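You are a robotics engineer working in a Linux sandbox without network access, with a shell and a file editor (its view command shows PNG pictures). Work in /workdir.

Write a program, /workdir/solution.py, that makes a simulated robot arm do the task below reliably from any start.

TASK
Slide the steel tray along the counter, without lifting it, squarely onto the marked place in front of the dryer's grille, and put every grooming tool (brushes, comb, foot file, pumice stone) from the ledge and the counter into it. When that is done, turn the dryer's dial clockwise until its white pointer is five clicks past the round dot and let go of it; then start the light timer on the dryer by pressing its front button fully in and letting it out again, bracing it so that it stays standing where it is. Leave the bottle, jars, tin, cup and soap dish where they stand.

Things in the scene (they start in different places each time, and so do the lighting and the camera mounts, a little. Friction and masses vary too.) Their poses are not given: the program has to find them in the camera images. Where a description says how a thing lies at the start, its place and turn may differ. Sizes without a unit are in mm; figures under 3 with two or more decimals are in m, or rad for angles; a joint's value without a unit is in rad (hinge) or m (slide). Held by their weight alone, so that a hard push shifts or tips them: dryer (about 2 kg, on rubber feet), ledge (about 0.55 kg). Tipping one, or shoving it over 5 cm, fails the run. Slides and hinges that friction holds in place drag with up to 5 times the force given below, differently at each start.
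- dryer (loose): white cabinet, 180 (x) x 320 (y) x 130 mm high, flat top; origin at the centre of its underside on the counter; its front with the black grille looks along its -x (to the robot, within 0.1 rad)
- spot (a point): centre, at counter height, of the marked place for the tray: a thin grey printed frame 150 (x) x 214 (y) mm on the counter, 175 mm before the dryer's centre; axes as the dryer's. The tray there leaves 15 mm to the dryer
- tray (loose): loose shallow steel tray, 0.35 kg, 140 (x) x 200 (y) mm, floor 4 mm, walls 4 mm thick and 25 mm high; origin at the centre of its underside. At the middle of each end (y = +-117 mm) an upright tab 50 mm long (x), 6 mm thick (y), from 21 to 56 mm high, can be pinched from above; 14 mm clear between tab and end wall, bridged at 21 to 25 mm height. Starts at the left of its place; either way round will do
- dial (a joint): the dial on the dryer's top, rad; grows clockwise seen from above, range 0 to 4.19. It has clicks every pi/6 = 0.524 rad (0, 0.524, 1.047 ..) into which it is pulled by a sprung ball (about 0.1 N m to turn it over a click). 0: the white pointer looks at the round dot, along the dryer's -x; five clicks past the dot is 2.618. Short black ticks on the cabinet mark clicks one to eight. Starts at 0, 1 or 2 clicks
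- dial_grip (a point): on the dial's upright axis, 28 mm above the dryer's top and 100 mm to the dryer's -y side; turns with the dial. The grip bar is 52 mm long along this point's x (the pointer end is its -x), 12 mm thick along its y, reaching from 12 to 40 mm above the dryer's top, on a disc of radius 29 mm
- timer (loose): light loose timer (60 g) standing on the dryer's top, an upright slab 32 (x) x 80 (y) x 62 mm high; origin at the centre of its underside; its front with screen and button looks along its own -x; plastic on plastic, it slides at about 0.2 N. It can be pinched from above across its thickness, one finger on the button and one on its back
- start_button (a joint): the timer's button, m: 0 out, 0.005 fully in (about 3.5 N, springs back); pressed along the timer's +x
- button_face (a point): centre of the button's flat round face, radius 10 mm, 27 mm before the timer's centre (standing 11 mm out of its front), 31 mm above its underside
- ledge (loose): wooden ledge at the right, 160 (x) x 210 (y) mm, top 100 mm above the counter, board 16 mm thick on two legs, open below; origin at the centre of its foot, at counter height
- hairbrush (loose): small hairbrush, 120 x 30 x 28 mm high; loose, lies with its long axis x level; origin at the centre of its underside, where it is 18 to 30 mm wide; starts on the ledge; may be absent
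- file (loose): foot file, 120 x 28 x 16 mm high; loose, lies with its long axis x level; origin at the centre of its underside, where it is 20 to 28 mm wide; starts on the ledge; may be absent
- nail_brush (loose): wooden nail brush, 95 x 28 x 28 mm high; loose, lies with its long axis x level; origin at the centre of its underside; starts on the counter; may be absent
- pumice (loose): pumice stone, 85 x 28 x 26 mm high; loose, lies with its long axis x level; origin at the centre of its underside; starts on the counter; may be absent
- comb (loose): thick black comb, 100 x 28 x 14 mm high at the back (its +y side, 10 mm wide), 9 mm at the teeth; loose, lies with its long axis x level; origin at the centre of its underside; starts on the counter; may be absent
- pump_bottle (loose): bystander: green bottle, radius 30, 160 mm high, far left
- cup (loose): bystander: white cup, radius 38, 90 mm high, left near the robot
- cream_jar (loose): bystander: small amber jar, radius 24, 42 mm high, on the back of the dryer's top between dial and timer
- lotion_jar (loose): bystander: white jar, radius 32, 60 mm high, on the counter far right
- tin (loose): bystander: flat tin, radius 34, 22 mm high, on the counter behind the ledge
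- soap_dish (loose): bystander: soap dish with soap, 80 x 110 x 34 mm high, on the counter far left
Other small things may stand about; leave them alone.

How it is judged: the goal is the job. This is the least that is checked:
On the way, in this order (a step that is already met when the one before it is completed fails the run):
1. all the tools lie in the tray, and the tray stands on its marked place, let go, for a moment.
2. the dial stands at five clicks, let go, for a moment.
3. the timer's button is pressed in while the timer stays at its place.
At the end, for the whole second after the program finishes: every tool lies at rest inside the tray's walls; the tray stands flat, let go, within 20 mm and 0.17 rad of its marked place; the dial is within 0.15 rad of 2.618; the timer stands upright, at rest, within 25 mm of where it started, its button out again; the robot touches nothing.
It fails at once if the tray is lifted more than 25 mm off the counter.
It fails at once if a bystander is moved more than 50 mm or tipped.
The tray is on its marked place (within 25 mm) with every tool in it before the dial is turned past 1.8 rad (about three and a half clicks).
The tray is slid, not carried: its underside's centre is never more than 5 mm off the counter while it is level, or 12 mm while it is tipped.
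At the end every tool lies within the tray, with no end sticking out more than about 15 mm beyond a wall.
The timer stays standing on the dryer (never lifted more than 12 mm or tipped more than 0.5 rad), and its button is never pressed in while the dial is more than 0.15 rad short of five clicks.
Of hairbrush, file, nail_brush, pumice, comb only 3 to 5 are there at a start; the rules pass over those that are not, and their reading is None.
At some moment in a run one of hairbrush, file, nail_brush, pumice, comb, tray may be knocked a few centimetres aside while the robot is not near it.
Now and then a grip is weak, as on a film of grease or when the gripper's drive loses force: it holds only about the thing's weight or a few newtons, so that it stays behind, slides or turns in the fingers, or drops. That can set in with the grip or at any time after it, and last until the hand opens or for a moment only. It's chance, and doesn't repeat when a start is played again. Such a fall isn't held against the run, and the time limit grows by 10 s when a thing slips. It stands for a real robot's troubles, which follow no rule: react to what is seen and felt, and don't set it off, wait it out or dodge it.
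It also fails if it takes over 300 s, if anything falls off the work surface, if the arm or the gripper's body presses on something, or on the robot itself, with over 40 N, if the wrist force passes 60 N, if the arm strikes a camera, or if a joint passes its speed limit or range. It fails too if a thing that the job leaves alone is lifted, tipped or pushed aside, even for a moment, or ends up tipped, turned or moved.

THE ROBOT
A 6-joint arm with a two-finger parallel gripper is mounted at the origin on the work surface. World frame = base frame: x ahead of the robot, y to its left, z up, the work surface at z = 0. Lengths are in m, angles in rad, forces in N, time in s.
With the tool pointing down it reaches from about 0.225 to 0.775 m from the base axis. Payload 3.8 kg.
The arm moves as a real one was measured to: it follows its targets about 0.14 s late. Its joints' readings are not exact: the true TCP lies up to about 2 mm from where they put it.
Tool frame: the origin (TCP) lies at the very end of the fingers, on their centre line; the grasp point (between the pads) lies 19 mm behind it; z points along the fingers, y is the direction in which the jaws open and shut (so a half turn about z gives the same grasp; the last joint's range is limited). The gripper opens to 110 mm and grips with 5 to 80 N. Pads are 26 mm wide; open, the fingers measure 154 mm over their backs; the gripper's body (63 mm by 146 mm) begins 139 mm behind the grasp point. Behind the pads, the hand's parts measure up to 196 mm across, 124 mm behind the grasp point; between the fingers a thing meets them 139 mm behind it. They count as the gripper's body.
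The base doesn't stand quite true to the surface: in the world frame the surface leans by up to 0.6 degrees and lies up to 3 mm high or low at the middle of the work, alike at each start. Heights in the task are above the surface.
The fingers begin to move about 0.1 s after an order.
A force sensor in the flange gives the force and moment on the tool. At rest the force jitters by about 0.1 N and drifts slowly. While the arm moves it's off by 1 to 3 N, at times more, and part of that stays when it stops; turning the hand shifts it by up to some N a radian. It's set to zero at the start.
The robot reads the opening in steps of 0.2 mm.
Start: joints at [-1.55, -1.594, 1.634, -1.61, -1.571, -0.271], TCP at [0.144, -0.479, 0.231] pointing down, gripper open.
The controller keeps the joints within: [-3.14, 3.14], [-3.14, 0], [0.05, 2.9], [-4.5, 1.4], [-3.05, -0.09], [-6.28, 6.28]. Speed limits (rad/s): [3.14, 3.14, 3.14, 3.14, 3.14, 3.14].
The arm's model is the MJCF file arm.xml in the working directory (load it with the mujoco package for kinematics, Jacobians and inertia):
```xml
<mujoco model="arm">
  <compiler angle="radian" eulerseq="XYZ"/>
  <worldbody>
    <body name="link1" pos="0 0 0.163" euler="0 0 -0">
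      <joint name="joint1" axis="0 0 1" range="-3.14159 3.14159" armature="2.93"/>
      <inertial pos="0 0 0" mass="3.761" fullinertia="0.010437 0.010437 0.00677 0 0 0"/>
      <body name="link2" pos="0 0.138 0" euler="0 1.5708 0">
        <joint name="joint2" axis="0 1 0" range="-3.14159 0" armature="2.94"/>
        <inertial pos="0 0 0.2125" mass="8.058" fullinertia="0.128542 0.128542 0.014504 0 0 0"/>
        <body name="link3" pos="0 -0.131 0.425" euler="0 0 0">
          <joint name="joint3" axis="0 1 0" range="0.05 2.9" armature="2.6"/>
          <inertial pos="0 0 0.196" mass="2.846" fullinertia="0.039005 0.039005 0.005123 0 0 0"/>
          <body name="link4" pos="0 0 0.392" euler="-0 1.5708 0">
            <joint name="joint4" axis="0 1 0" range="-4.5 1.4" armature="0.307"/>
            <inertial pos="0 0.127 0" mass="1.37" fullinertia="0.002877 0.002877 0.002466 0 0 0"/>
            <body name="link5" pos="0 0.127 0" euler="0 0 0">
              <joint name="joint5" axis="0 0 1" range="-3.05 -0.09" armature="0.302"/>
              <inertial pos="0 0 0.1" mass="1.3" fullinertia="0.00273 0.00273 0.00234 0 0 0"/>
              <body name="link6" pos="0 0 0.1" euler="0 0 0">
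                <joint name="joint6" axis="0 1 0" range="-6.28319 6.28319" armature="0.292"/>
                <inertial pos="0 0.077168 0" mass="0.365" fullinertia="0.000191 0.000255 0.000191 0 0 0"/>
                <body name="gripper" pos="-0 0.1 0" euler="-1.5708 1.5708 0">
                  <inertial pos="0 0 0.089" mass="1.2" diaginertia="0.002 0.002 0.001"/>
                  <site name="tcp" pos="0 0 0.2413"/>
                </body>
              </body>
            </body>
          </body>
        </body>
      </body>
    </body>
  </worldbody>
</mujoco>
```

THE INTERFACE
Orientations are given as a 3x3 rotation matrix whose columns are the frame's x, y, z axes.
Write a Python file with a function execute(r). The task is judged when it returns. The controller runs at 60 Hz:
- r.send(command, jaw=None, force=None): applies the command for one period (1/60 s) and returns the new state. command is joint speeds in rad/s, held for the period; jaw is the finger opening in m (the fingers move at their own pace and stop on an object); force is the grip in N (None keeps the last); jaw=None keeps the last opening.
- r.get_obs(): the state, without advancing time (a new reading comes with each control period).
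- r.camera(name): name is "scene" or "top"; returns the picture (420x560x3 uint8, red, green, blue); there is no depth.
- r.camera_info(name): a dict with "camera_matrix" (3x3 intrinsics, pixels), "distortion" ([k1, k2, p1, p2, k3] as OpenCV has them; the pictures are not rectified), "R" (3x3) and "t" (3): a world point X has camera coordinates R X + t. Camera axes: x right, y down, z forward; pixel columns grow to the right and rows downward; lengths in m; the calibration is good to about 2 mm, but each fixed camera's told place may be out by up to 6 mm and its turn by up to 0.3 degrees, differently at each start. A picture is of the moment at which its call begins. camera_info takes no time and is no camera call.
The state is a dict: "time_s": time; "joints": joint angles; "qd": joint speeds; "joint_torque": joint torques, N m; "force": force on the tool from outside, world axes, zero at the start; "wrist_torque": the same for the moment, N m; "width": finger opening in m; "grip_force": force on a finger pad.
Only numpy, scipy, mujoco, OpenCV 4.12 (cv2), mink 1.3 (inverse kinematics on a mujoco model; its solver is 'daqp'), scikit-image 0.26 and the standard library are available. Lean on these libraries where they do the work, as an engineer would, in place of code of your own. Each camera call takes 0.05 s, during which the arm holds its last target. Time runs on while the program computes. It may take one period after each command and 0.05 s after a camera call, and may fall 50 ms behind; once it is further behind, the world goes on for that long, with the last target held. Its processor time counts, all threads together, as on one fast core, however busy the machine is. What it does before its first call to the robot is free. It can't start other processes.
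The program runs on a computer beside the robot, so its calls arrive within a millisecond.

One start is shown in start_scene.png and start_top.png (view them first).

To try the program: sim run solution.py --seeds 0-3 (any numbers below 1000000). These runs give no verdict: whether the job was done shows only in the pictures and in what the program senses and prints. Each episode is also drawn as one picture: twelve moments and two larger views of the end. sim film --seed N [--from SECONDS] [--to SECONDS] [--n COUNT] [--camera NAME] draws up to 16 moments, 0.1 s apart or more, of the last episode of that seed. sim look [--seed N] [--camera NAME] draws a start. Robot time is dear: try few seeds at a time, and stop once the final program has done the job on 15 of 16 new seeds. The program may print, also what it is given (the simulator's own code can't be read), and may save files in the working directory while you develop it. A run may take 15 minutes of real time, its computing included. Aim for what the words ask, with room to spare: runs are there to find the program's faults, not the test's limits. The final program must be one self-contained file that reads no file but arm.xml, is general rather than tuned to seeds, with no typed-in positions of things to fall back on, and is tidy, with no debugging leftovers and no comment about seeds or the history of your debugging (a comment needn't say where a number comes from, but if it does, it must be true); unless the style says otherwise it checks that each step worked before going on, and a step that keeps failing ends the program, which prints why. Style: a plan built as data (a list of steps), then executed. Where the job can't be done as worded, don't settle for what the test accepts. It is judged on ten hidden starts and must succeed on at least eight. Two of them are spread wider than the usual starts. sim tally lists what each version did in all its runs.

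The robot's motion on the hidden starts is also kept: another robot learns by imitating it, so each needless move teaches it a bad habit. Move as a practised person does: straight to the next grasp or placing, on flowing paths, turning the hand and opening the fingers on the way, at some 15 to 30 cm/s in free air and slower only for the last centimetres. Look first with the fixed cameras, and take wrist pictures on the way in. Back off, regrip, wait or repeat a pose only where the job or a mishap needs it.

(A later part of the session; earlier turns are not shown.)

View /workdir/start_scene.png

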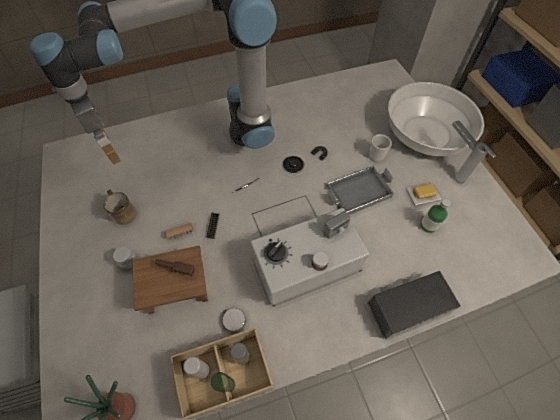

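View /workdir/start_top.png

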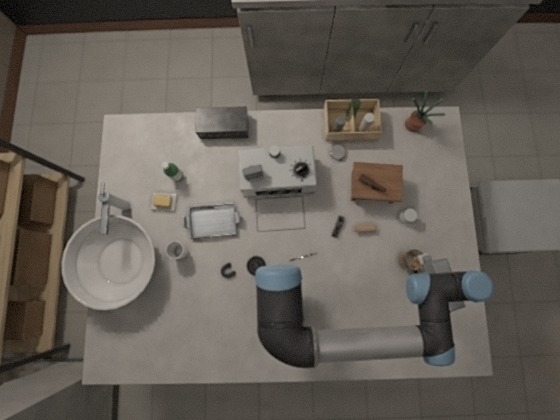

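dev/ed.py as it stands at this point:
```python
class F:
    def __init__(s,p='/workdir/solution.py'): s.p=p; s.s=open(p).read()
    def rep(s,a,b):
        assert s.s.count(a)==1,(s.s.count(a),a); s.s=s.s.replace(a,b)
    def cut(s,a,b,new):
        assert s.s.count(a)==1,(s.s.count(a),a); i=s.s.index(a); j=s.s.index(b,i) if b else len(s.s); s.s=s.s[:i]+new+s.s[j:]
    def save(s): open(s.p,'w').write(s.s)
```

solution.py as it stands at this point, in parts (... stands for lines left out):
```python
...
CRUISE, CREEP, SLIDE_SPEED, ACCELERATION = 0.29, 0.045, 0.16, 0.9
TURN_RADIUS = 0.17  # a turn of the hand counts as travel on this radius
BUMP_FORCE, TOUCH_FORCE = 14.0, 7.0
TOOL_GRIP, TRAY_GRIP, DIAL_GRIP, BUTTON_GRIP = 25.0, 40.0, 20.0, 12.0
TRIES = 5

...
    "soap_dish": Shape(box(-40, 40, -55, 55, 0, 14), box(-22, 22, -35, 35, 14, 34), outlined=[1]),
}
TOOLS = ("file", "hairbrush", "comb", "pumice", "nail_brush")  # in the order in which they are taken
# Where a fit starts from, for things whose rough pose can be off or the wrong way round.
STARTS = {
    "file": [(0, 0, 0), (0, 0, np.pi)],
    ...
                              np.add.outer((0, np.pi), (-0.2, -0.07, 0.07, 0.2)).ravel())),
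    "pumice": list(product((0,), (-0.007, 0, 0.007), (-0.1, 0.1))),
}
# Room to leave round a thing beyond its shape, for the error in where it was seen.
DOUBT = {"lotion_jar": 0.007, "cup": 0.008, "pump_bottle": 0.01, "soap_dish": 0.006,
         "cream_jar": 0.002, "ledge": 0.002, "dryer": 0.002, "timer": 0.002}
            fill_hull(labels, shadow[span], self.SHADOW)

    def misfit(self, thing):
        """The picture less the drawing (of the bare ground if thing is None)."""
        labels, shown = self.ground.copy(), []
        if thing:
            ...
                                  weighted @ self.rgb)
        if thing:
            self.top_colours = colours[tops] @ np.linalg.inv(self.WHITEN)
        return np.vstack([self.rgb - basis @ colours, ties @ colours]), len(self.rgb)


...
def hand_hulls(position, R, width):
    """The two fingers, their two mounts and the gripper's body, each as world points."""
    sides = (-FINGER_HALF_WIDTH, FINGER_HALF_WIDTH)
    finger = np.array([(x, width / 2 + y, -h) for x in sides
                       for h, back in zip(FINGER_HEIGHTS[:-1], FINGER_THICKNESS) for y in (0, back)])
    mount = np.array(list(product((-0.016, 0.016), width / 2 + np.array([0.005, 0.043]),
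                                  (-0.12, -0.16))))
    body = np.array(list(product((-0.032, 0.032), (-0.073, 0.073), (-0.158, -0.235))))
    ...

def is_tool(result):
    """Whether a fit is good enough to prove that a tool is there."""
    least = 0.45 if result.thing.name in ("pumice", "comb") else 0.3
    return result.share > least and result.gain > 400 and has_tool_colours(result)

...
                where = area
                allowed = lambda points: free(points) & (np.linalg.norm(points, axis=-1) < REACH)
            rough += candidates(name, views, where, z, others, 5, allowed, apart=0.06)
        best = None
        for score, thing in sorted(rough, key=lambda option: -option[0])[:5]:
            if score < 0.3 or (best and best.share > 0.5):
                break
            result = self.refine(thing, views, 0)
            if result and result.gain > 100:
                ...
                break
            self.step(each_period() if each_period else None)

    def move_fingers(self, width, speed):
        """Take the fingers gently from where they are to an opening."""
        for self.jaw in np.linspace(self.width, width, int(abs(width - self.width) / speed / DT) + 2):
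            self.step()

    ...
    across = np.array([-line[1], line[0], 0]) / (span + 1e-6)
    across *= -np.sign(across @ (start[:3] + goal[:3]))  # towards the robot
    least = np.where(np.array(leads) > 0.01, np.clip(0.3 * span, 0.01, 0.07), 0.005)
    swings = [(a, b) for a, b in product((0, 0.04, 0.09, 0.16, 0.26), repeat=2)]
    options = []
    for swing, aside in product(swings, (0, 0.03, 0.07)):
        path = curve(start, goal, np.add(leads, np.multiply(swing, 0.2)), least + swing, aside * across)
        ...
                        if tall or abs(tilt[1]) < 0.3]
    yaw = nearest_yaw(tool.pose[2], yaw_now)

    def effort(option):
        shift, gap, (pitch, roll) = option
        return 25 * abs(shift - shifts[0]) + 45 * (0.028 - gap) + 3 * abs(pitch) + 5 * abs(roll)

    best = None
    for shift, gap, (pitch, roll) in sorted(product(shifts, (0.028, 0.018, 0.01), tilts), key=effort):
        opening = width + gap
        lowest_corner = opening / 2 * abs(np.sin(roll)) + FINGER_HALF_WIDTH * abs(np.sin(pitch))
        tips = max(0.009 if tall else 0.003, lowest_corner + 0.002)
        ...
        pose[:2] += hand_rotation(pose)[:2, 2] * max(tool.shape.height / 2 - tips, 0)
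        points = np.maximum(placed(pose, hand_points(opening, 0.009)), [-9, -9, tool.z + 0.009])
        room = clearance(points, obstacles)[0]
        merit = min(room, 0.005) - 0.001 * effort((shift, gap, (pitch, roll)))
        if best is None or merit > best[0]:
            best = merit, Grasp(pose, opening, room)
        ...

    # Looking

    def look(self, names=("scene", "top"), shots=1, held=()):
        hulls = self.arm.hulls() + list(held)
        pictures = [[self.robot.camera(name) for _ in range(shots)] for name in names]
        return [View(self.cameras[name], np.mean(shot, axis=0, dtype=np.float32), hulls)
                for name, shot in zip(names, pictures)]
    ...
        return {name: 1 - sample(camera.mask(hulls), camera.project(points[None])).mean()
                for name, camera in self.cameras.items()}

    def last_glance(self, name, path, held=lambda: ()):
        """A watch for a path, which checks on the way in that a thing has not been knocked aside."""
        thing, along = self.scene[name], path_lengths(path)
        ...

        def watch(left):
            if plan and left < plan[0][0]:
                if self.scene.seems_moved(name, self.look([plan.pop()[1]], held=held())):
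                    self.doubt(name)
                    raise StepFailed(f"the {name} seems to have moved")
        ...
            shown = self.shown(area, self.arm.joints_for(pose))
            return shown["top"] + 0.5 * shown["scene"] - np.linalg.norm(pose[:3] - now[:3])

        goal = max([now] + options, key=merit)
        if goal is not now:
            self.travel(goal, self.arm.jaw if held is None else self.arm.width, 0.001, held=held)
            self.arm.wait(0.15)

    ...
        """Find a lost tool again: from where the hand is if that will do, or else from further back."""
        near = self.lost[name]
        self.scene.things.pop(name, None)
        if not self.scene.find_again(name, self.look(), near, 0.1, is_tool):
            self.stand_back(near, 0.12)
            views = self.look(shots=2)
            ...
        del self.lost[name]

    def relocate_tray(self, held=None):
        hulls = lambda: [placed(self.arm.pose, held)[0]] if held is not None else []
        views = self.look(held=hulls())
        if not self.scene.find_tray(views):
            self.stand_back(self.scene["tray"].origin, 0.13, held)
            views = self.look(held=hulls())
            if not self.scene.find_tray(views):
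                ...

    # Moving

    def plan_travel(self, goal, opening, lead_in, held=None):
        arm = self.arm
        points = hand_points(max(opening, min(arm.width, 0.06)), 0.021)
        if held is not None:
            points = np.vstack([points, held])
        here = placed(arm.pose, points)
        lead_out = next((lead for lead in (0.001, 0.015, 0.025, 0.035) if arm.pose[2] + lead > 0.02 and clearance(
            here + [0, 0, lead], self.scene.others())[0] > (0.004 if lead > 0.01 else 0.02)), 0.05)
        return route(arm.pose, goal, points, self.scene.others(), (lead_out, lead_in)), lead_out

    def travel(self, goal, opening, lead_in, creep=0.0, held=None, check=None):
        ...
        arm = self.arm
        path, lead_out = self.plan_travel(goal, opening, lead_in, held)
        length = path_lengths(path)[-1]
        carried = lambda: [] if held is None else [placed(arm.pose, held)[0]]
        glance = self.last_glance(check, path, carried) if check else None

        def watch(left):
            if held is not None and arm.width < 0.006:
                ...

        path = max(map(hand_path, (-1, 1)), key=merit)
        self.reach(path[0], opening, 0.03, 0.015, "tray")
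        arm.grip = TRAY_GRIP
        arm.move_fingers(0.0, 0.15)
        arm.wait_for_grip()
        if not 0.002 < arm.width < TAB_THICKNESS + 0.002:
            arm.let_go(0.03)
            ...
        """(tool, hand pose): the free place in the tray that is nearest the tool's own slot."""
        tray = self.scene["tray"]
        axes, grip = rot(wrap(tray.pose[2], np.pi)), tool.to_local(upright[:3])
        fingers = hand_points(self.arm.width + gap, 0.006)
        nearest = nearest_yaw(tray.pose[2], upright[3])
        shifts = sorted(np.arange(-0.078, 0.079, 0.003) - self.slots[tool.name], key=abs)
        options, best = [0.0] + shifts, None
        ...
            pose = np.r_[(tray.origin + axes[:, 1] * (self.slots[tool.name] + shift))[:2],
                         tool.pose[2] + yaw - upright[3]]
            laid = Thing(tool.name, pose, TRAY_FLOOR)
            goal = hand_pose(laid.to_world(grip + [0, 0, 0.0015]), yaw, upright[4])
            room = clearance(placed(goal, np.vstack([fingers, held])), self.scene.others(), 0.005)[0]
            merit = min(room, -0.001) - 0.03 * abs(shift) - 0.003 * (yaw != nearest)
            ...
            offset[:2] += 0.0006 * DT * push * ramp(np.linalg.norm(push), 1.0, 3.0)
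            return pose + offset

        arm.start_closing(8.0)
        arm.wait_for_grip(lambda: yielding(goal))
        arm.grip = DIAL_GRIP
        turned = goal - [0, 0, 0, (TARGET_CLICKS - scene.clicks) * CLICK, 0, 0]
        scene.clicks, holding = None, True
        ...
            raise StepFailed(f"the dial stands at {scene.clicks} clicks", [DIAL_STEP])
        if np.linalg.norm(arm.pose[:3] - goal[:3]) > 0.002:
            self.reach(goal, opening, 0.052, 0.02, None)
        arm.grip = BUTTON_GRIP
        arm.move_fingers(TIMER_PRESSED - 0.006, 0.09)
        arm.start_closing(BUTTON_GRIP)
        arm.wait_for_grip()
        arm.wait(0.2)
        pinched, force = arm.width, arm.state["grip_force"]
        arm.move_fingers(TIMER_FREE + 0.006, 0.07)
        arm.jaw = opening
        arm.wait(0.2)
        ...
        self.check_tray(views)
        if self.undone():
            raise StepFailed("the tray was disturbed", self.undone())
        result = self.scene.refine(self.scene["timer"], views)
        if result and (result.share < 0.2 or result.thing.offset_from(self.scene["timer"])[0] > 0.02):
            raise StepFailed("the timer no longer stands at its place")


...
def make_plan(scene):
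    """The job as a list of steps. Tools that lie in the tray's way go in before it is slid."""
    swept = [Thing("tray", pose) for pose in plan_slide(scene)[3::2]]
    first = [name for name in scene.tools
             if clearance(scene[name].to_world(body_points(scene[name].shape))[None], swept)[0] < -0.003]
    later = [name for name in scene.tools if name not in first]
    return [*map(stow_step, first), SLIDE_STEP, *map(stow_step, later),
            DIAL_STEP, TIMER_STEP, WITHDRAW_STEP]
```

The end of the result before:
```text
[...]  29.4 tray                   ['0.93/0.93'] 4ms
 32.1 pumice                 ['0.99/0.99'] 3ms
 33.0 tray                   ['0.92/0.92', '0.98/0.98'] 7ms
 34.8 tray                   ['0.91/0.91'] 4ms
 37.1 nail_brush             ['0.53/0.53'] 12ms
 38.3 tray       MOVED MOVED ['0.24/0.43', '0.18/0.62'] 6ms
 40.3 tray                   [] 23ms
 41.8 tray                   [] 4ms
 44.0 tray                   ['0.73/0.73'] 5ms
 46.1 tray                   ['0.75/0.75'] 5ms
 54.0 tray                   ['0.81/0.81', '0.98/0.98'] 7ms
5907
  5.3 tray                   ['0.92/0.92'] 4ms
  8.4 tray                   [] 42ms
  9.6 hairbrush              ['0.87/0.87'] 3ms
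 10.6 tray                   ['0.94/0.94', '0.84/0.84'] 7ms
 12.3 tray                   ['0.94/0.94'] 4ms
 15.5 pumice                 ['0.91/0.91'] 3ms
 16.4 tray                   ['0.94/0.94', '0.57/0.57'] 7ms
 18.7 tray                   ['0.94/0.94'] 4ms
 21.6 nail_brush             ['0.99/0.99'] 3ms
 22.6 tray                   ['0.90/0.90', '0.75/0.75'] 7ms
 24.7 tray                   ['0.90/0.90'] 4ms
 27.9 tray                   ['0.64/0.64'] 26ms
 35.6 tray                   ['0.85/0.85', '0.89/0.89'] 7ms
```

```bash
cd /workdir/dev && cat > e2.py <<'E'
from ed import F
f=F()
f.rep('''        arm.start_closing(8.0)
        arm.wait_for_grip(lambda: yielding(goal))
''','''        arm.move_fingers(DIAL_BAR - 0.004, 0.08, LIGHT_GRIP)
        arm.wait_for_grip(lambda: yielding(goal))
        arm.jaw = 0.0
''')
f.rep('''        arm.jaw = 0.0
        arm.grip = DIAL_GRIP
''','''        arm.jaw, arm.grip = 0.0, DIAL_GRIP
''')
f.rep("TOOL_GRIP, TRAY_GRIP, DIAL_GRIP, BUTTON_GRIP = 25.0, 40.0, 20.0, 12.0","TOOL_GRIP, TRAY_GRIP, DIAL_GRIP, BUTTON_GRIP, LIGHT_GRIP = 25.0, 40.0, 20.0, 12.0, 6.0")
f.rep('''    def move_fingers(self, width, speed):
        """Take the fingers gently from where they are to an opening."""
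''','''    def move_fingers(self, width, speed, grip):
        """Take the fingers gently from where they are to an opening."""
        self.grip = grip
''')
f.rep('''        arm.grip = TRAY_GRIP
        arm.move_fingers(0.0, 0.15)
''','''        arm.move_fingers(0.0, 0.15, TRAY_GRIP)
''')
f.rep('''        arm.grip = BUTTON_GRIP
        arm.move_fingers(TIMER_PRESSED - 0.006, 0.09)
''','''        arm.move_fingers(TIMER_PRESSED - 0.006, 0.09, BUTTON_GRIP)
''')
f.rep("arm.move_fingers(TIMER_FREE + 0.006, 0.07)","arm.move_fingers(TIMER_FREE + 0.006, 0.07, BUTTON_GRIP)")
f.rep('''        if not self.scene.find_again(name, self.look(), near, 0.1, is_tool):''','''        distinct = name not in ("comb", "pumice")  # those two can be mistaken for a shadow
        if not self.scene.find_again(name, self.look(), near, 0.1, may_be_tool if distinct else is_tool):''')
f.rep('''        goal = max([now] + options, key=merit)
''','''        hand_is_free = clearance(placed(now, hand_points(self.arm.width, 0.012)), self.scene.others())[0] > 0.02
        goal = max(options + [now] * int(hand_is_free), key=merit)
''')
f.rep("laid.to_world(grip + [0, 0, 0.0015])","laid.to_world(grip + [0, 0, 0.0022])")
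f.save()
E
python e2.py; cd ..; export OPENBLAS_NUM_THREADS=1 OMP_NUM_THREADS=1; python dev/dry.py 'data/g00[0-7].pkl'
```

```text
g000 T 35.3 vmax 1.63 q6 -1.7..2.2 q3min 1.15 ikerr 0.0000 room 0.010 0.003 zmax 0.26 gaps [(5.5, 0.05), (7.8, 0.05), (12.0, 0.06), (16.6, 0.08), (22.0, 0.07), (26.7, 0.06)]
g001 T 39.1 vmax 1.30 q6 -1.3..2.3 q3min 1.19 ikerr 0.0000 room 0.030 0.019 zmax 0.23 gaps [(6.3, 0.07), (8.4, 0.05), (13.5, 0.07), (17.8, 0.08), (22.4, 0.09), (26.9, 0.1), (31.2, 0.09), (37.4, 0.06)]
g002 T 31.5 vmax 1.30 q6 -1.9..2.4 q3min 1.18 ikerr 0.0000 room 0.007 0.030 zmax 0.23 gaps [(5.5, 0.05)]
g003 T 41.7 vmax 1.30 q6 -1.8..2.3 q3min 1.31 ikerr 0.0000 room 0.012 0.019 zmax 0.23 gaps [(6.2, 0.07), (7.8, 0.06), (12.6, 0.08), (17.7, 0.06), (23.7, 0.07), (29.1, 0.08), (33.8, 0.06)]
g004 T 39.7 vmax 1.30 q6 -1.0..2.2 q3min 1.07 ikerr 0.0000 room 0.030 0.030 zmax 0.23 gaps [(5.1, 0.07), (6.9, 0.05), (11.9, 0.07), (16.9, 0.08), (22.5, 0.08), (27.4, 0.1), (32.1, 0.08)]
g005 T 33.6 vmax 1.30 q6 -1.0..2.3 q3min 1.29 ikerr 0.0000 room 0.009 0.016 zmax 0.23 gaps [(6.1, 0.06), (12.8, 0.05), (17.3, 0.07), (21.9, 0.09), (26.5, 0.05), (31.8, 0.05)]
g006 T 40.7 vmax 1.30 q6 -1.1..2.4 q3min 1.05 ikerr 0.0000 room 0.007 0.021 zmax 0.26 gaps [(5.7, 0.05), (23.2, 0.06), (28.6, 0.07), (33.8, 0.08), (38.9, 0.09)]
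g007 T 35.1 vmax 1.62 q6 -2.3..2.4 q3min 1.16 ikerr 0.0000 room 0.017 0.005 zmax 0.23 gaps [(12.1, 0.05), (16.7, 0.08), (21.8, 0.07), (26.9, 0.06)]
```

```bash
cd /workdir && python - <<'E'
import pickle,glob,numpy as np,cv2
ims=[pickle.load(open(f,'rb'))['top'][0] for f in sorted(glob.glob('data/g*.pkl'))]
ims=[i[20:400,30:530] for i in ims]
cv2.imwrite('/tmp/m.png',np.vstack([np.hstack(ims[i:i+4]) for i in range(0,20,4)])[...,::-1])
E
```

View /tmp/m.png

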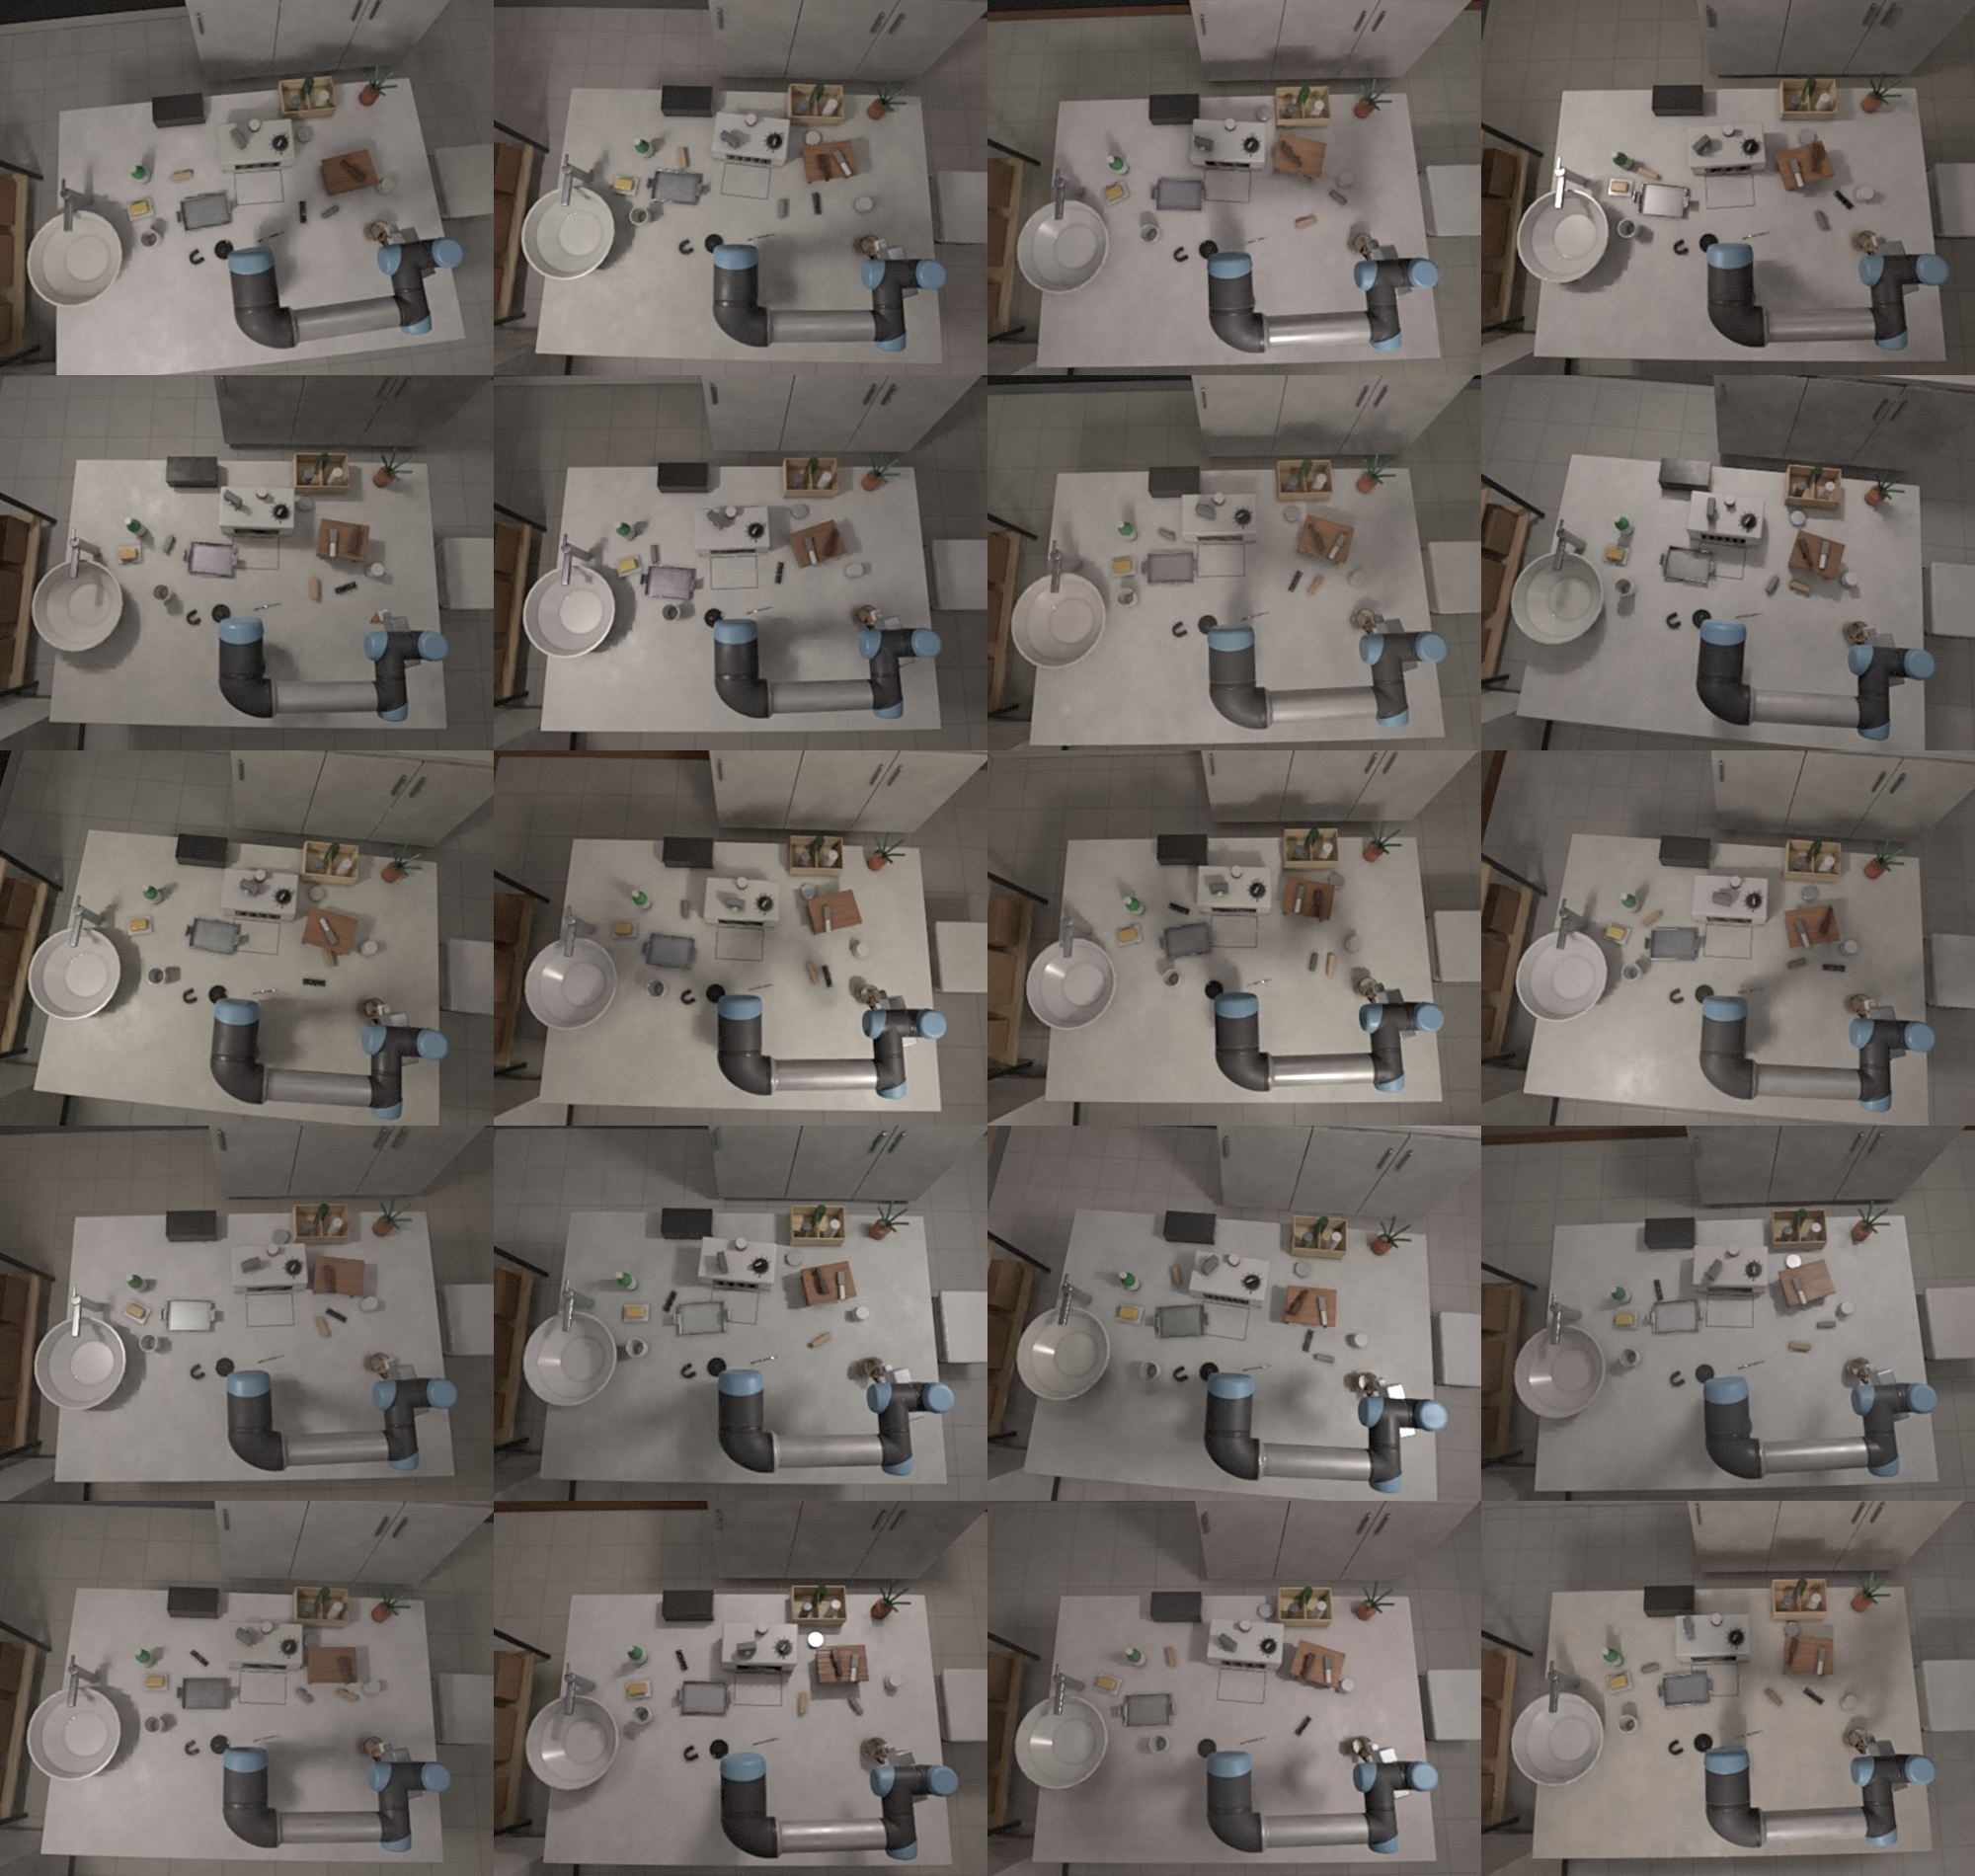

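```bash
cd /workdir && awk 'length>100{print FILENAME":"NR": "$0}' solution.py | cut -d: -f2-; grep -n ' $' solution.py; python -m pyflakes solution.py; python - <<'E'
import ast,re,collections
s=open('solution.py').read(); t=ast.parse(s)
names=set()
for n in ast.walk(t):
    if isinstance(n,(ast.FunctionDef,ast.ClassDef)): names.add(n.name)
    if isinstance(n,ast.Name) and isinstance(n.ctx,ast.Store): names.add(n.id)
    if isinstance(n,ast.Attribute) and isinstance(n.ctx,ast.Store): names.add(n.attr)
print([n for n in names if len(re.findall(r'\b'+n+r'\b',s))<2])
E
```

```text
8: (x, y, yaw); the hand's is (x, y, z, yaw, pitch, roll), with the fingers down at zero pitch and roll.
158: TOOLS = ("file", "hairbrush", "comb", "pumice", "nail_brush")  # in the order in which they are taken
426:         self.cells = np.kron(np.arange(body.size).reshape(self.size), np.ones((self.FINE,) * 2, int))
499:         misfits = [patch.misfit(None if pose is None else replace(thing, pose=pose)) for patch in patches]
500:         return (sum(np.log1p((e[:n] ** 2).sum(1)).sum() + 0.3 * (e[n:] ** 2).sum() for e, n in misfits),
515:             slopes = np.array([(root * np.vstack(judge(pose + sign * d)[1]) - here).ravel() for d in steps])
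565:             lit, shaded = (sample(picture, view.camera.project(edges + k * outward)) for k in (1, -1))
570:     return lights(best_of(contrast, np.array(list(product(runs, runs, [1.4]))), [0.04, 0.04, 0.3])[None])[0]
585:     return best_of(darkness, (np.array(guesses)[:, None] + shifts).reshape(-1, 3), [0.002, 0.002, 0.02])
592:                        for h, back in zip(FINGER_HEIGHTS[:-1], FINGER_THICKNESS) for y in (0, back)])
796:         self.things["dryer"] = Thing("dryer", np.r_[self.spot.to_world(-SPOT_ON_DRYER)[:2], pose[2]])
861:                 result = self.refine(result.thing, views, 3, STARTS.get(name) if result.share < 0.45 else None)
876:             if (outline > view.arm).sum() > (0.75 if self.earlier(name, view) else 0.5) * outline.sum():
966:     limit = np.minimum(np.where(s > s[-1] - creep, CREEP, speed) ** 2, 1.5 * ACCELERATION / (bend + 1e-6))
1018:         hulls = [hull.mean(0) + (hull - hull.mean(0)) * 1.15 for hull in hand_hulls(*self.hand(joints))]
1068:             if np.linalg.norm(force) > bump or (calm is not None and force[2] - calm[2] > TOUCH_FORCE):
1075:                 for pose in resample(poses, np.arange(len(poses)), i + np.cumsum(np.linspace(1, 0, 14))):
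1104:         for self.jaw in np.linspace(self.width, width, int(abs(width - self.width) / speed / DT) + 2):
1110:         self.wait(0.6, until=lambda: self.width > self.jaw - gap / 2 and self.state["grip_force"] < 1)
1128:     return np.vstack([list(product(np.linspace(low[0], high[0], 5), (low[1], high[1]), (low[2], high[2])))
1144:         near &= ((points[..., :2] - thing.pose[:2]) ** 2).sum(-1) < (thing.shape.radius + most + doubt) ** 2
1184:         path = curve(start, goal, np.add(leads, np.multiply(swing, 0.2)), least + swing, aside * across)
1211:     shifts = {"hairbrush": (0.012, 0.025, 0.04, -0.015, -0.035), "file": (0.008, 0.025, 0.04, -0.015, -0.035)}
1213:     tilts = [(0, 0)] + [tilt for a in (0.12, 0.24, 0.36) for s in (-a, a) for tilt in ((s, 0), (0, s))
1222:     for shift, gap, (pitch, roll) in sorted(product(shifts, (0.028, 0.018, 0.01), tilts), key=effort):
1250:     """The tray's poses on its way to the marked place, keeping off the things that must stay put."""
1274:         self.cameras = {name: Camera(robot.camera_info(name), blur) for name, blur in CAMERA_BLUR.items()}
1290:             raise StepFailed(f"at least three tools must be there, but only {self.scene.tools} are seen")
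1300:         """A watch for a path, which checks on the way in that a thing has not been knocked aside."""
1328:         """Move the hand, no further than needed, so that the cameras see the place round a point."""
1331:         options = [hand_pose(rot(bearing + turn) @ [radius, 0, 0] + [0, 0, max(now[2], 0.15) + 0.05], now[3])
1339:         hand_is_free = clearance(placed(now, hand_points(self.arm.width, 0.012)), self.scene.others())[0] > 0.02
1346:         """Find a lost tool again: from where the hand is if that will do, or else from further back."""
1350:         if not self.scene.find_again(name, self.look(), near, 0.1, may_be_tool if distinct else is_tool):
1372:         """Bring the poses of the tray and of the tools in it up to date, as far as the views allow."""
1386:         steps = [stow_step(name) for name in self.slots if name in self.lost or not self.scene.in_tray(name)]
1387:         return steps + ([] if self.scene.tray_on_spot() and not self.tray_doubtful else [SLIDE_STEP])
1397:         lead_out = next((lead for lead in (0.001, 0.015, 0.025, 0.035) if arm.pose[2] + lead > 0.02 and clearance(
1447:             return np.array([hand_pose(Thing("tray", pose).to_world([0, side * TAB_Y, 0.034]), pose[2] + yaw)
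1501:         across = (tool.to_world(tool.shape.corners) - tray.origin) @ rot(wrap(tray.pose[2], np.pi))[:, 1]
1502:         return any(across.min() - 0.017 < slot < across.max() + 0.017 for other, slot in self.slots.items()
1544:             room = clearance(placed(goal, np.vstack([fingers, held])), self.scene.others(), 0.005)[0]
1610:             return min(room, (opening - TIMER_FREE) / 2) - 0.2 * abs(along) - 0.15 * tips, pose, opening
1612:         _, goal, opening = max(map(pinch, product((0.08, 0.072, 0.064, 0.058, 0.053), (0, -0.007, 0.007),
1640:         if result and (result.share < 0.2 or result.thing.offset_from(self.scene["timer"])[0] > 0.02):
1667:              if clearance(scene[name].to_world(body_points(scene[name].shape))[None], swept)[0] < -0.003]
362:TEMPLATES = {name: make_templates(shape) for name, shape in SHAPES.items() 
['__getitem__']
```

```bash
cd /workdir && cp solution.py dev/before_tidy.py && export OPENBLAS_NUM_THREADS=1 OMP_NUM_THREADS=1; python dev/dry.py 'data/g01[0-7].pkl' | sed 's/gaps.*//' > /tmp/a.txt; cd dev && cat > e3.py <<'E'
from ed import F
f=F()
R=f.rep
R('''(x, y, yaw); the hand's is (x, y, z, yaw, pitch, roll), with the fingers down at zero pitch and roll.''','''(x, y, yaw); the hand's is (x, y, z, yaw, pitch, roll), fingers down at zero pitch and roll.''')
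R('''  # in the order in which they are taken''','''  # in the order they are taken''')
R('''        self.cells = np.kron(np.arange(body.size).reshape(self.size), np.ones((self.FINE,) * 2, int))
''','''        self.cells = np.arange(body.size).reshape(self.size)
        self.cells = self.cells.repeat(self.FINE, axis=0).repeat(self.FINE, axis=1)
''')
R('''        misfits = [patch.misfit(None if pose is None else replace(thing, pose=pose)) for patch in patches]
        return (sum(np.log1p((e[:n] ** 2).sum(1)).sum() + 0.3 * (e[n:] ** 2).sum() for e, n in misfits),
                [e[:n] for e, n in misfits])
''','''        drawn = None if pose is None else replace(thing, pose=pose)
        misfits, strains = zip(*(patch.misfit(drawn) for patch in patches))
        loss = np.log1p((np.vstack(misfits) ** 2).sum(1)).sum()
        return loss + 0.3 * (np.vstack(strains) ** 2).sum(), misfits
''')
R('''        """The picture less the drawing (of the bare ground if thing is None)."""''','''        """The picture less the drawing, and the strain in the ties between the drawing's colours.

        With None for the thing, the bare ground is drawn.
        """''')
R("return np.vstack([self.rgb - basis @ colours, ties @ colours]), len(self.rgb)","return self.rgb - basis @ colours, ties @ colours")
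R('''            slopes = np.array([(root * np.vstack(judge(pose + sign * d)[1]) - here).ravel() for d in steps])
''','''            slopes = np.array([(root * np.vstack(judge(pose + sign * step)[1]) - here).ravel()
                               for step in steps])
''')
R('''            lit, shaded = (sample(picture, view.camera.project(edges + k * outward)) for k in (1, -1))
''','''            lit, shaded = (sample(picture, view.camera.project(edges + side * outward))
                           for side in (1, -1))
''')
R('''    return lights(best_of(contrast, np.array(list(product(runs, runs, [1.4]))), [0.04, 0.04, 0.3])[None])[0]
''','''    best = best_of(contrast, np.array(list(product(runs, runs, [1.4]))), [0.04, 0.04, 0.3])
    return lights(best[None])[0]
''')
R('''    return best_of(darkness, (np.array(guesses)[:, None] + shifts).reshape(-1, 3), [0.002, 0.002, 0.02])
''','''    options = (np.array(guesses)[:, None] + shifts).reshape(-1, 3)
    return best_of(darkness, options, [0.002, 0.002, 0.02])
''')
R('''    finger = np.array([(x, width / 2 + y, -h) for x in sides
                       for h, back in zip(FINGER_HEIGHTS[:-1], FINGER_THICKNESS) for y in (0, back)])
''','''    profile = list(zip(FINGER_HEIGHTS[:-1], FINGER_THICKNESS))
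    finger = np.array([(x, width / 2 + y, -h) for x in sides for h, back in profile
                       for y in (0, back)])
''')
R('''        self.things["dryer"] = Thing("dryer", np.r_[self.spot.to_world(-SPOT_ON_DRYER)[:2], pose[2]])
''','''        centre = self.spot.to_world(-SPOT_ON_DRYER)
        self.things["dryer"] = Thing("dryer", np.r_[centre[:2], pose[2]])
''')
R('''                result = self.refine(result.thing, views, 3, STARTS.get(name) if result.share < 0.45 else None)
''','''                starts = STARTS.get(name) if result.share < 0.45 else None
                result = self.refine(result.thing, views, 3, starts)
''')
R('''            if (outline > view.arm).sum() > (0.75 if self.earlier(name, view) else 0.5) * outline.sum():
''','''            enough = 0.75 if self.earlier(name, view) else 0.5
            if (outline > view.arm).sum() > enough * outline.sum():
''')
R('''    limit = np.minimum(np.where(s > s[-1] - creep, CREEP, speed) ** 2, 1.5 * ACCELERATION / (bend + 1e-6))
''','''    limit = np.where(s > s[-1] - creep, CREEP, speed) ** 2  # on the square of the speed
    limit = np.minimum(limit, 1.5 * ACCELERATION / (bend + 1e-6))
''')
R('''        hulls = [hull.mean(0) + (hull - hull.mean(0)) * 1.15 for hull in hand_hulls(*self.hand(joints))]
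''','''        hulls = [hull.mean(0) + (hull - hull.mean(0)) * 1.15
                 for hull in hand_hulls(*self.hand(joints))]
''')
R('''            if np.linalg.norm(force) > bump or (calm is not None and force[2] - calm[2] > TOUCH_FORCE):
''','''            touched_down = calm is not None and force[2] - calm[2] > TOUCH_FORCE
            if touched_down or np.linalg.norm(force) > bump:
''')
R('''                for pose in resample(poses, np.arange(len(poses)), i + np.cumsum(np.linspace(1, 0, 14))):
                    self.step(pose)
''','''                braking = i + np.cumsum(np.linspace(1, 0, 14))
                for slower in resample(poses, np.arange(len(poses)), braking):
                    self.step(slower)
''')
R('''        for self.jaw in np.linspace(self.width, width, int(abs(width - self.width) / speed / DT) + 2):
            self.step()
''','''        periods = int(abs(width - self.width) / speed / DT) + 2
        for jaw in np.linspace(self.width, width, periods):
            self.jaw = jaw
            self.step()
''')
R('''        self.wait(0.6, until=lambda: self.width > self.jaw - gap / 2 and self.state["grip_force"] < 1)
''','''        half_open = self.jaw - gap / 2
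        self.wait(0.6, until=lambda: self.width > half_open and self.state["grip_force"] < 1)
''')
R('''    return np.vstack([list(product(np.linspace(low[0], high[0], 5), (low[1], high[1]), (low[2], high[2])))
                      for low, high in zip(shape.low, shape.high)])
''','''    return np.vstack([list(product(np.linspace(x0, x1, 5), (y0, y1), (z0, z1)))
                      for (x0, y0, z0), (x1, y1, z1) in zip(shape.low, shape.high)])
''')
R('''        near &= ((points[..., :2] - thing.pose[:2]) ** 2).sum(-1) < (thing.shape.radius + most + doubt) ** 2
''','''        reach = thing.shape.radius + most + doubt
        near &= ((points[..., :2] - thing.pose[:2]) ** 2).sum(-1) < reach ** 2
''')
R('''    swings = [(a, b) for a, b in product((0, 0.04, 0.09, 0.16, 0.26), repeat=2)]
''','''    swings = np.array(list(product((0, 0.04, 0.09, 0.16, 0.26), repeat=2)))
''')
R("curve(start, goal, np.add(leads, np.multiply(swing, 0.2)), least + swing, aside * across)","curve(start, goal, leads + 0.2 * swing, least + swing, aside * across)")
R('''    shifts = {"hairbrush": (0.012, 0.025, 0.04, -0.015, -0.035), "file": (0.008, 0.025, 0.04, -0.015, -0.035)}
    shifts = shifts.get(tool.name, (0, -0.012, 0.012, -0.024, 0.024, -0.032, 0.032))
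    tilts = [(0, 0)] + [tilt for a in (0.12, 0.24, 0.36) for s in (-a, a) for tilt in ((s, 0), (0, s))
                        if tall or abs(tilt[1]) < 0.3]
''','''    shifts = PINCH_AT.get(tool.name, (0, -0.012, 0.012, -0.024, 0.024, -0.032, 0.032))
    tilts = [(0, 0)] + [tilt for angle in (-0.12, 0.12, -0.24, 0.24, -0.36, 0.36)
                        for tilt in ((angle, 0), (0, angle)) if tall or abs(tilt[1]) < 0.3]
''')
R('''# Room to leave round''','''# Where along their length the tools with a handle may be pinched, the best place first.
PINCH_AT = {"hairbrush": (0.012, 0.025, 0.04, -0.015, -0.035),
            "file": (0.008, 0.025, 0.04, -0.015, -0.035)}
# Room to leave round''')
R('''    best = None
    for shift, gap, (pitch, roll) in sorted(product(shifts, (0.028, 0.018, 0.01), tilts), key=effort):
''','''    best = None
    for option in sorted(product(shifts, (0.028, 0.018, 0.01), tilts), key=effort):
        shift, gap, (pitch, roll) = option
''')
R("effort((shift, gap, (pitch, roll)))","effort(option)")
R('''"""The tray's poses on its way to the marked place, keeping off the things that must stay put."""''','''"""The tray's poses on its way to the marked place, keeping off the other things."""''')
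R('''        self.cameras = {name: Camera(robot.camera_info(name), blur) for name, blur in CAMERA_BLUR.items()}
''','''        self.cameras = {name: Camera(robot.camera_info(name), blur)
                        for name, blur in CAMERA_BLUR.items()}
''')
R('''f"at least three tools must be there, but only {self.scene.tools} are seen"''','''f"three or more tools must be there, but {self.scene.tools} are seen"''')
R('''"""A watch for a path, which checks on the way in that a thing has not been knocked aside."""''','''"""A watch for a path, which checks on the way in that a thing is still in its place."""''')
R('''"""Move the hand, no further than needed, so that the cameras see the place round a point."""''','''"""Move the hand no further than needed for the cameras to see the place round a point."""''')
R('''        options = [hand_pose(rot(bearing + turn) @ [radius, 0, 0] + [0, 0, max(now[2], 0.15) + 0.05], now[3])
''','''        height = max(now[2], 0.15) + 0.05
        options = [hand_pose(rot(bearing + turn) @ [radius, 0, height], now[3])
''')
R('''        hand_is_free = clearance(placed(now, hand_points(self.arm.width, 0.012)), self.scene.others())[0] > 0.02
        goal = max(options + [now] * int(hand_is_free), key=merit)
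''','''        hand = placed(now, hand_points(self.arm.width, 0.012))
        if clearance(hand, self.scene.others())[0] > 0.02:
            options.append(now)
        goal = max(options, key=merit)
''')
R('''"""Find a lost tool again: from where the hand is if that will do, or else from further back."""''','''"""Find a lost tool again: with the hand where it is, or else from further back."""''')
R('''        distinct = name not in ("comb", "pumice")  # those two can be mistaken for a shadow
        if not self.scene.find_again(name, self.look(), near, 0.1, may_be_tool if distinct else is_tool):
''','''        sure = is_tool if name in SHADOW_LIKE else may_be_tool
        if not self.scene.find_again(name, self.look(), near, 0.1, sure):
''')
R('''result.thing.name in ("pumice", "comb") else''','''result.thing.name in SHADOW_LIKE else''')
R('''# Where a fit starts from''','''SHADOW_LIKE = ("comb", "pumice")  # plain and dark, so that a shadow may pass for them
# Where a fit starts from''')
R('''"""Bring the poses of the tray and of the tools in it up to date, as far as the views allow."""''','''"""Update the poses of the tray and of the tools in it, as far as the views allow."""''')
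R('''        steps = [stow_step(name) for name in self.slots if name in self.lost or not self.scene.in_tray(name)]
        return steps + ([] if self.scene.tray_on_spot() and not self.tray_doubtful else [SLIDE_STEP])
''','''        steps = [stow_step(name) for name in self.slots
                 if name in self.lost or not self.scene.in_tray(name)]
        if self.tray_doubtful or not self.scene.tray_on_spot():
            steps.append(SLIDE_STEP)
        return steps
''')
f.cut('''        here = placed(arm.pose, points)
''','''        return route(arm.pose, goal''','''
        def is_clear(lead):
            room = clearance(placed(arm.pose, points) + [0, 0, lead], self.scene.others())[0]
            return arm.pose[2] + lead > 0.02 and room > (0.004 if lead > 0.01 else 0.02)

        lead_out = next(filter(is_clear, (0.001, 0.015, 0.025, 0.035)), 0.05)
''')
R('''    def plan_travel(self, goal, opening, lead_in, held=None):
''','''    def plan_travel(self, goal, opening, lead_in, held=None):
        """(path, lead_out): an arc to a pose, and how far it first backs straight out."""
''')
R('''            return np.array([hand_pose(Thing("tray", pose).to_world([0, side * TAB_Y, 0.034]), pose[2] + yaw)
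                             for pose in poses])
''','''            tab = [0, side * TAB_Y, 0.034]
            return np.array([hand_pose(Thing("tray", pose).to_world(tab), pose[2] + yaw)
                             for pose in poses])
''')
R('''        across = (tool.to_world(tool.shape.corners) - tray.origin) @ rot(wrap(tray.pose[2], np.pi))[:, 1]
        return any(across.min() - 0.017 < slot < across.max() + 0.017 for other, slot in self.slots.items()
                   if other != name and not self.scene.in_tray(other))
''','''        leftward = rot(wrap(tray.pose[2], np.pi))[:, 1]
        across = (tool.to_world(tool.shape.corners) - tray.origin) @ leftward
        return any(across.min() - 0.017 < slot < across.max() + 0.017
                   for other, slot in self.slots.items()
                   if other != name and not self.scene.in_tray(other))
''')
R('''        fingers = hand_points(self.arm.width + gap, 0.006)
''','''        points = np.vstack([hand_points(self.arm.width + gap, 0.006), held])
''')
R("placed(goal, np.vstack([fingers, held]))","placed(goal, points)")
R('''            return min(room, (opening - TIMER_FREE) / 2) - 0.2 * abs(along) - 0.15 * tips, pose, opening

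        _, goal, opening = max(map(pinch, product((0.08, 0.072, 0.064, 0.058, 0.053), (0, -0.007, 0.007),
                                                  (0.014, 0.021))), key=lambda option: option[0])
''','''            merit = min(room, (opening - TIMER_FREE) / 2) - 0.2 * abs(along) - 0.15 * tips
            return merit, pose, opening

        options = product((0.08, 0.072, 0.064, 0.058, 0.053), (0, -0.007, 0.007), (0.014, 0.021))
        _, goal, opening = max(map(pinch, options), key=lambda result: result[0])
''')
R('''        result = self.scene.refine(self.scene["timer"], views)
        if result and (result.share < 0.2 or result.thing.offset_from(self.scene["timer"])[0] > 0.02):
''','''        timer = self.scene["timer"]
        result = self.scene.refine(timer, views)
        if result and (result.share < 0.2 or result.thing.offset_from(timer)[0] > 0.02):
''')
R('''    first = [name for name in scene.tools
             if clearance(scene[name].to_world(body_points(scene[name].shape))[None], swept)[0] < -0.003]
''','''    points = {name: scene[name].to_world(body_points(scene[name].shape)) for name in scene.tools}
    first = [name for name in scene.tools if clearance(points[name][None], swept)[0] < -0.003]
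''')
R("SHAPES.items() \n","SHAPES.items()\n")
R('''        hulls = lambda: [placed(self.arm.pose, held)[0]] if held is not None else []
        views = self.look(held=hulls())
''','''        views = self.look(held=held)
''')
R("views = self.look(held=hulls())","views = self.look(held=held)")
R('''    def look(self, names=("scene", "top"), shots=1, held=()):
        hulls = self.arm.hulls() + list(held)
''','''    def look(self, names=("scene", "top"), shots=1, held=None):
        """Views from some cameras. held: points of the tool in the hand, in the hand's frame."""
        hulls = self.arm.hulls() + ([] if held is None else list(placed(self.arm.pose, held)))
''')
R("def last_glance(self, name, path, held=lambda: ()):","def last_glance(self, name, path, held):")
R("held=held())","held=held)")
R('''        carried = lambda: [] if held is None else [placed(arm.pose, held)[0]]
        glance = self.last_glance(check, path, carried) if check else None
''','''        glance = self.last_glance(check, path, held) if check else None
''')
f.save()
E
python e3.py; cd ..; awk 'length>100{print NR": "$0}' solution.py; python dev/dry.py 'data/g01[0-7].pkl' | sed 's/gaps.*//' > /tmp/b.txt; diff /tmp/a.txt /tmp/b.txt && cat /tmp/b.txt
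```

```text
g010 T 40.9 vmax 1.30 q6 -1.0..2.3 q3min 1.27 ikerr 0.0000 room 0.030 0.019 zmax 0.23 
g011 T 41.2 vmax 1.51 q6 -2.6..2.3 q3min 1.30 ikerr 0.0001 room 0.007 0.006 zmax 0.23 
g012 T 29.7 vmax 1.46 q6 -2.0..2.1 q3min 1.23 ikerr 0.0000 room 0.030 0.011 zmax 0.23 
g013 T 35.7 vmax 1.54 q6 -1.1..2.4 q3min 1.22 ikerr 0.0000 room 0.030 0.030 zmax 0.23 
g014 T 41.0 vmax 1.59 q6 -2.5..2.4 q3min 1.17 ikerr 0.0001 room 0.030 0.021 zmax 0.23 
g015 T 37.0 vmax 1.66 q6 -2.4..2.3 q3min 1.23 ikerr 0.0001 room 0.028 0.023 zmax 0.23 
g016 T 35.7 vmax 1.53 q6 -2.1..2.2 q3min 1.16 ikerr 0.0001 room 0.016 0.000 zmax 0.23 
g017 T 39.9 vmax 1.30 q6 -1.6..2.2 q3min 1.14 ikerr 0.0000 room 0.030 0.023 zmax 0.23
```

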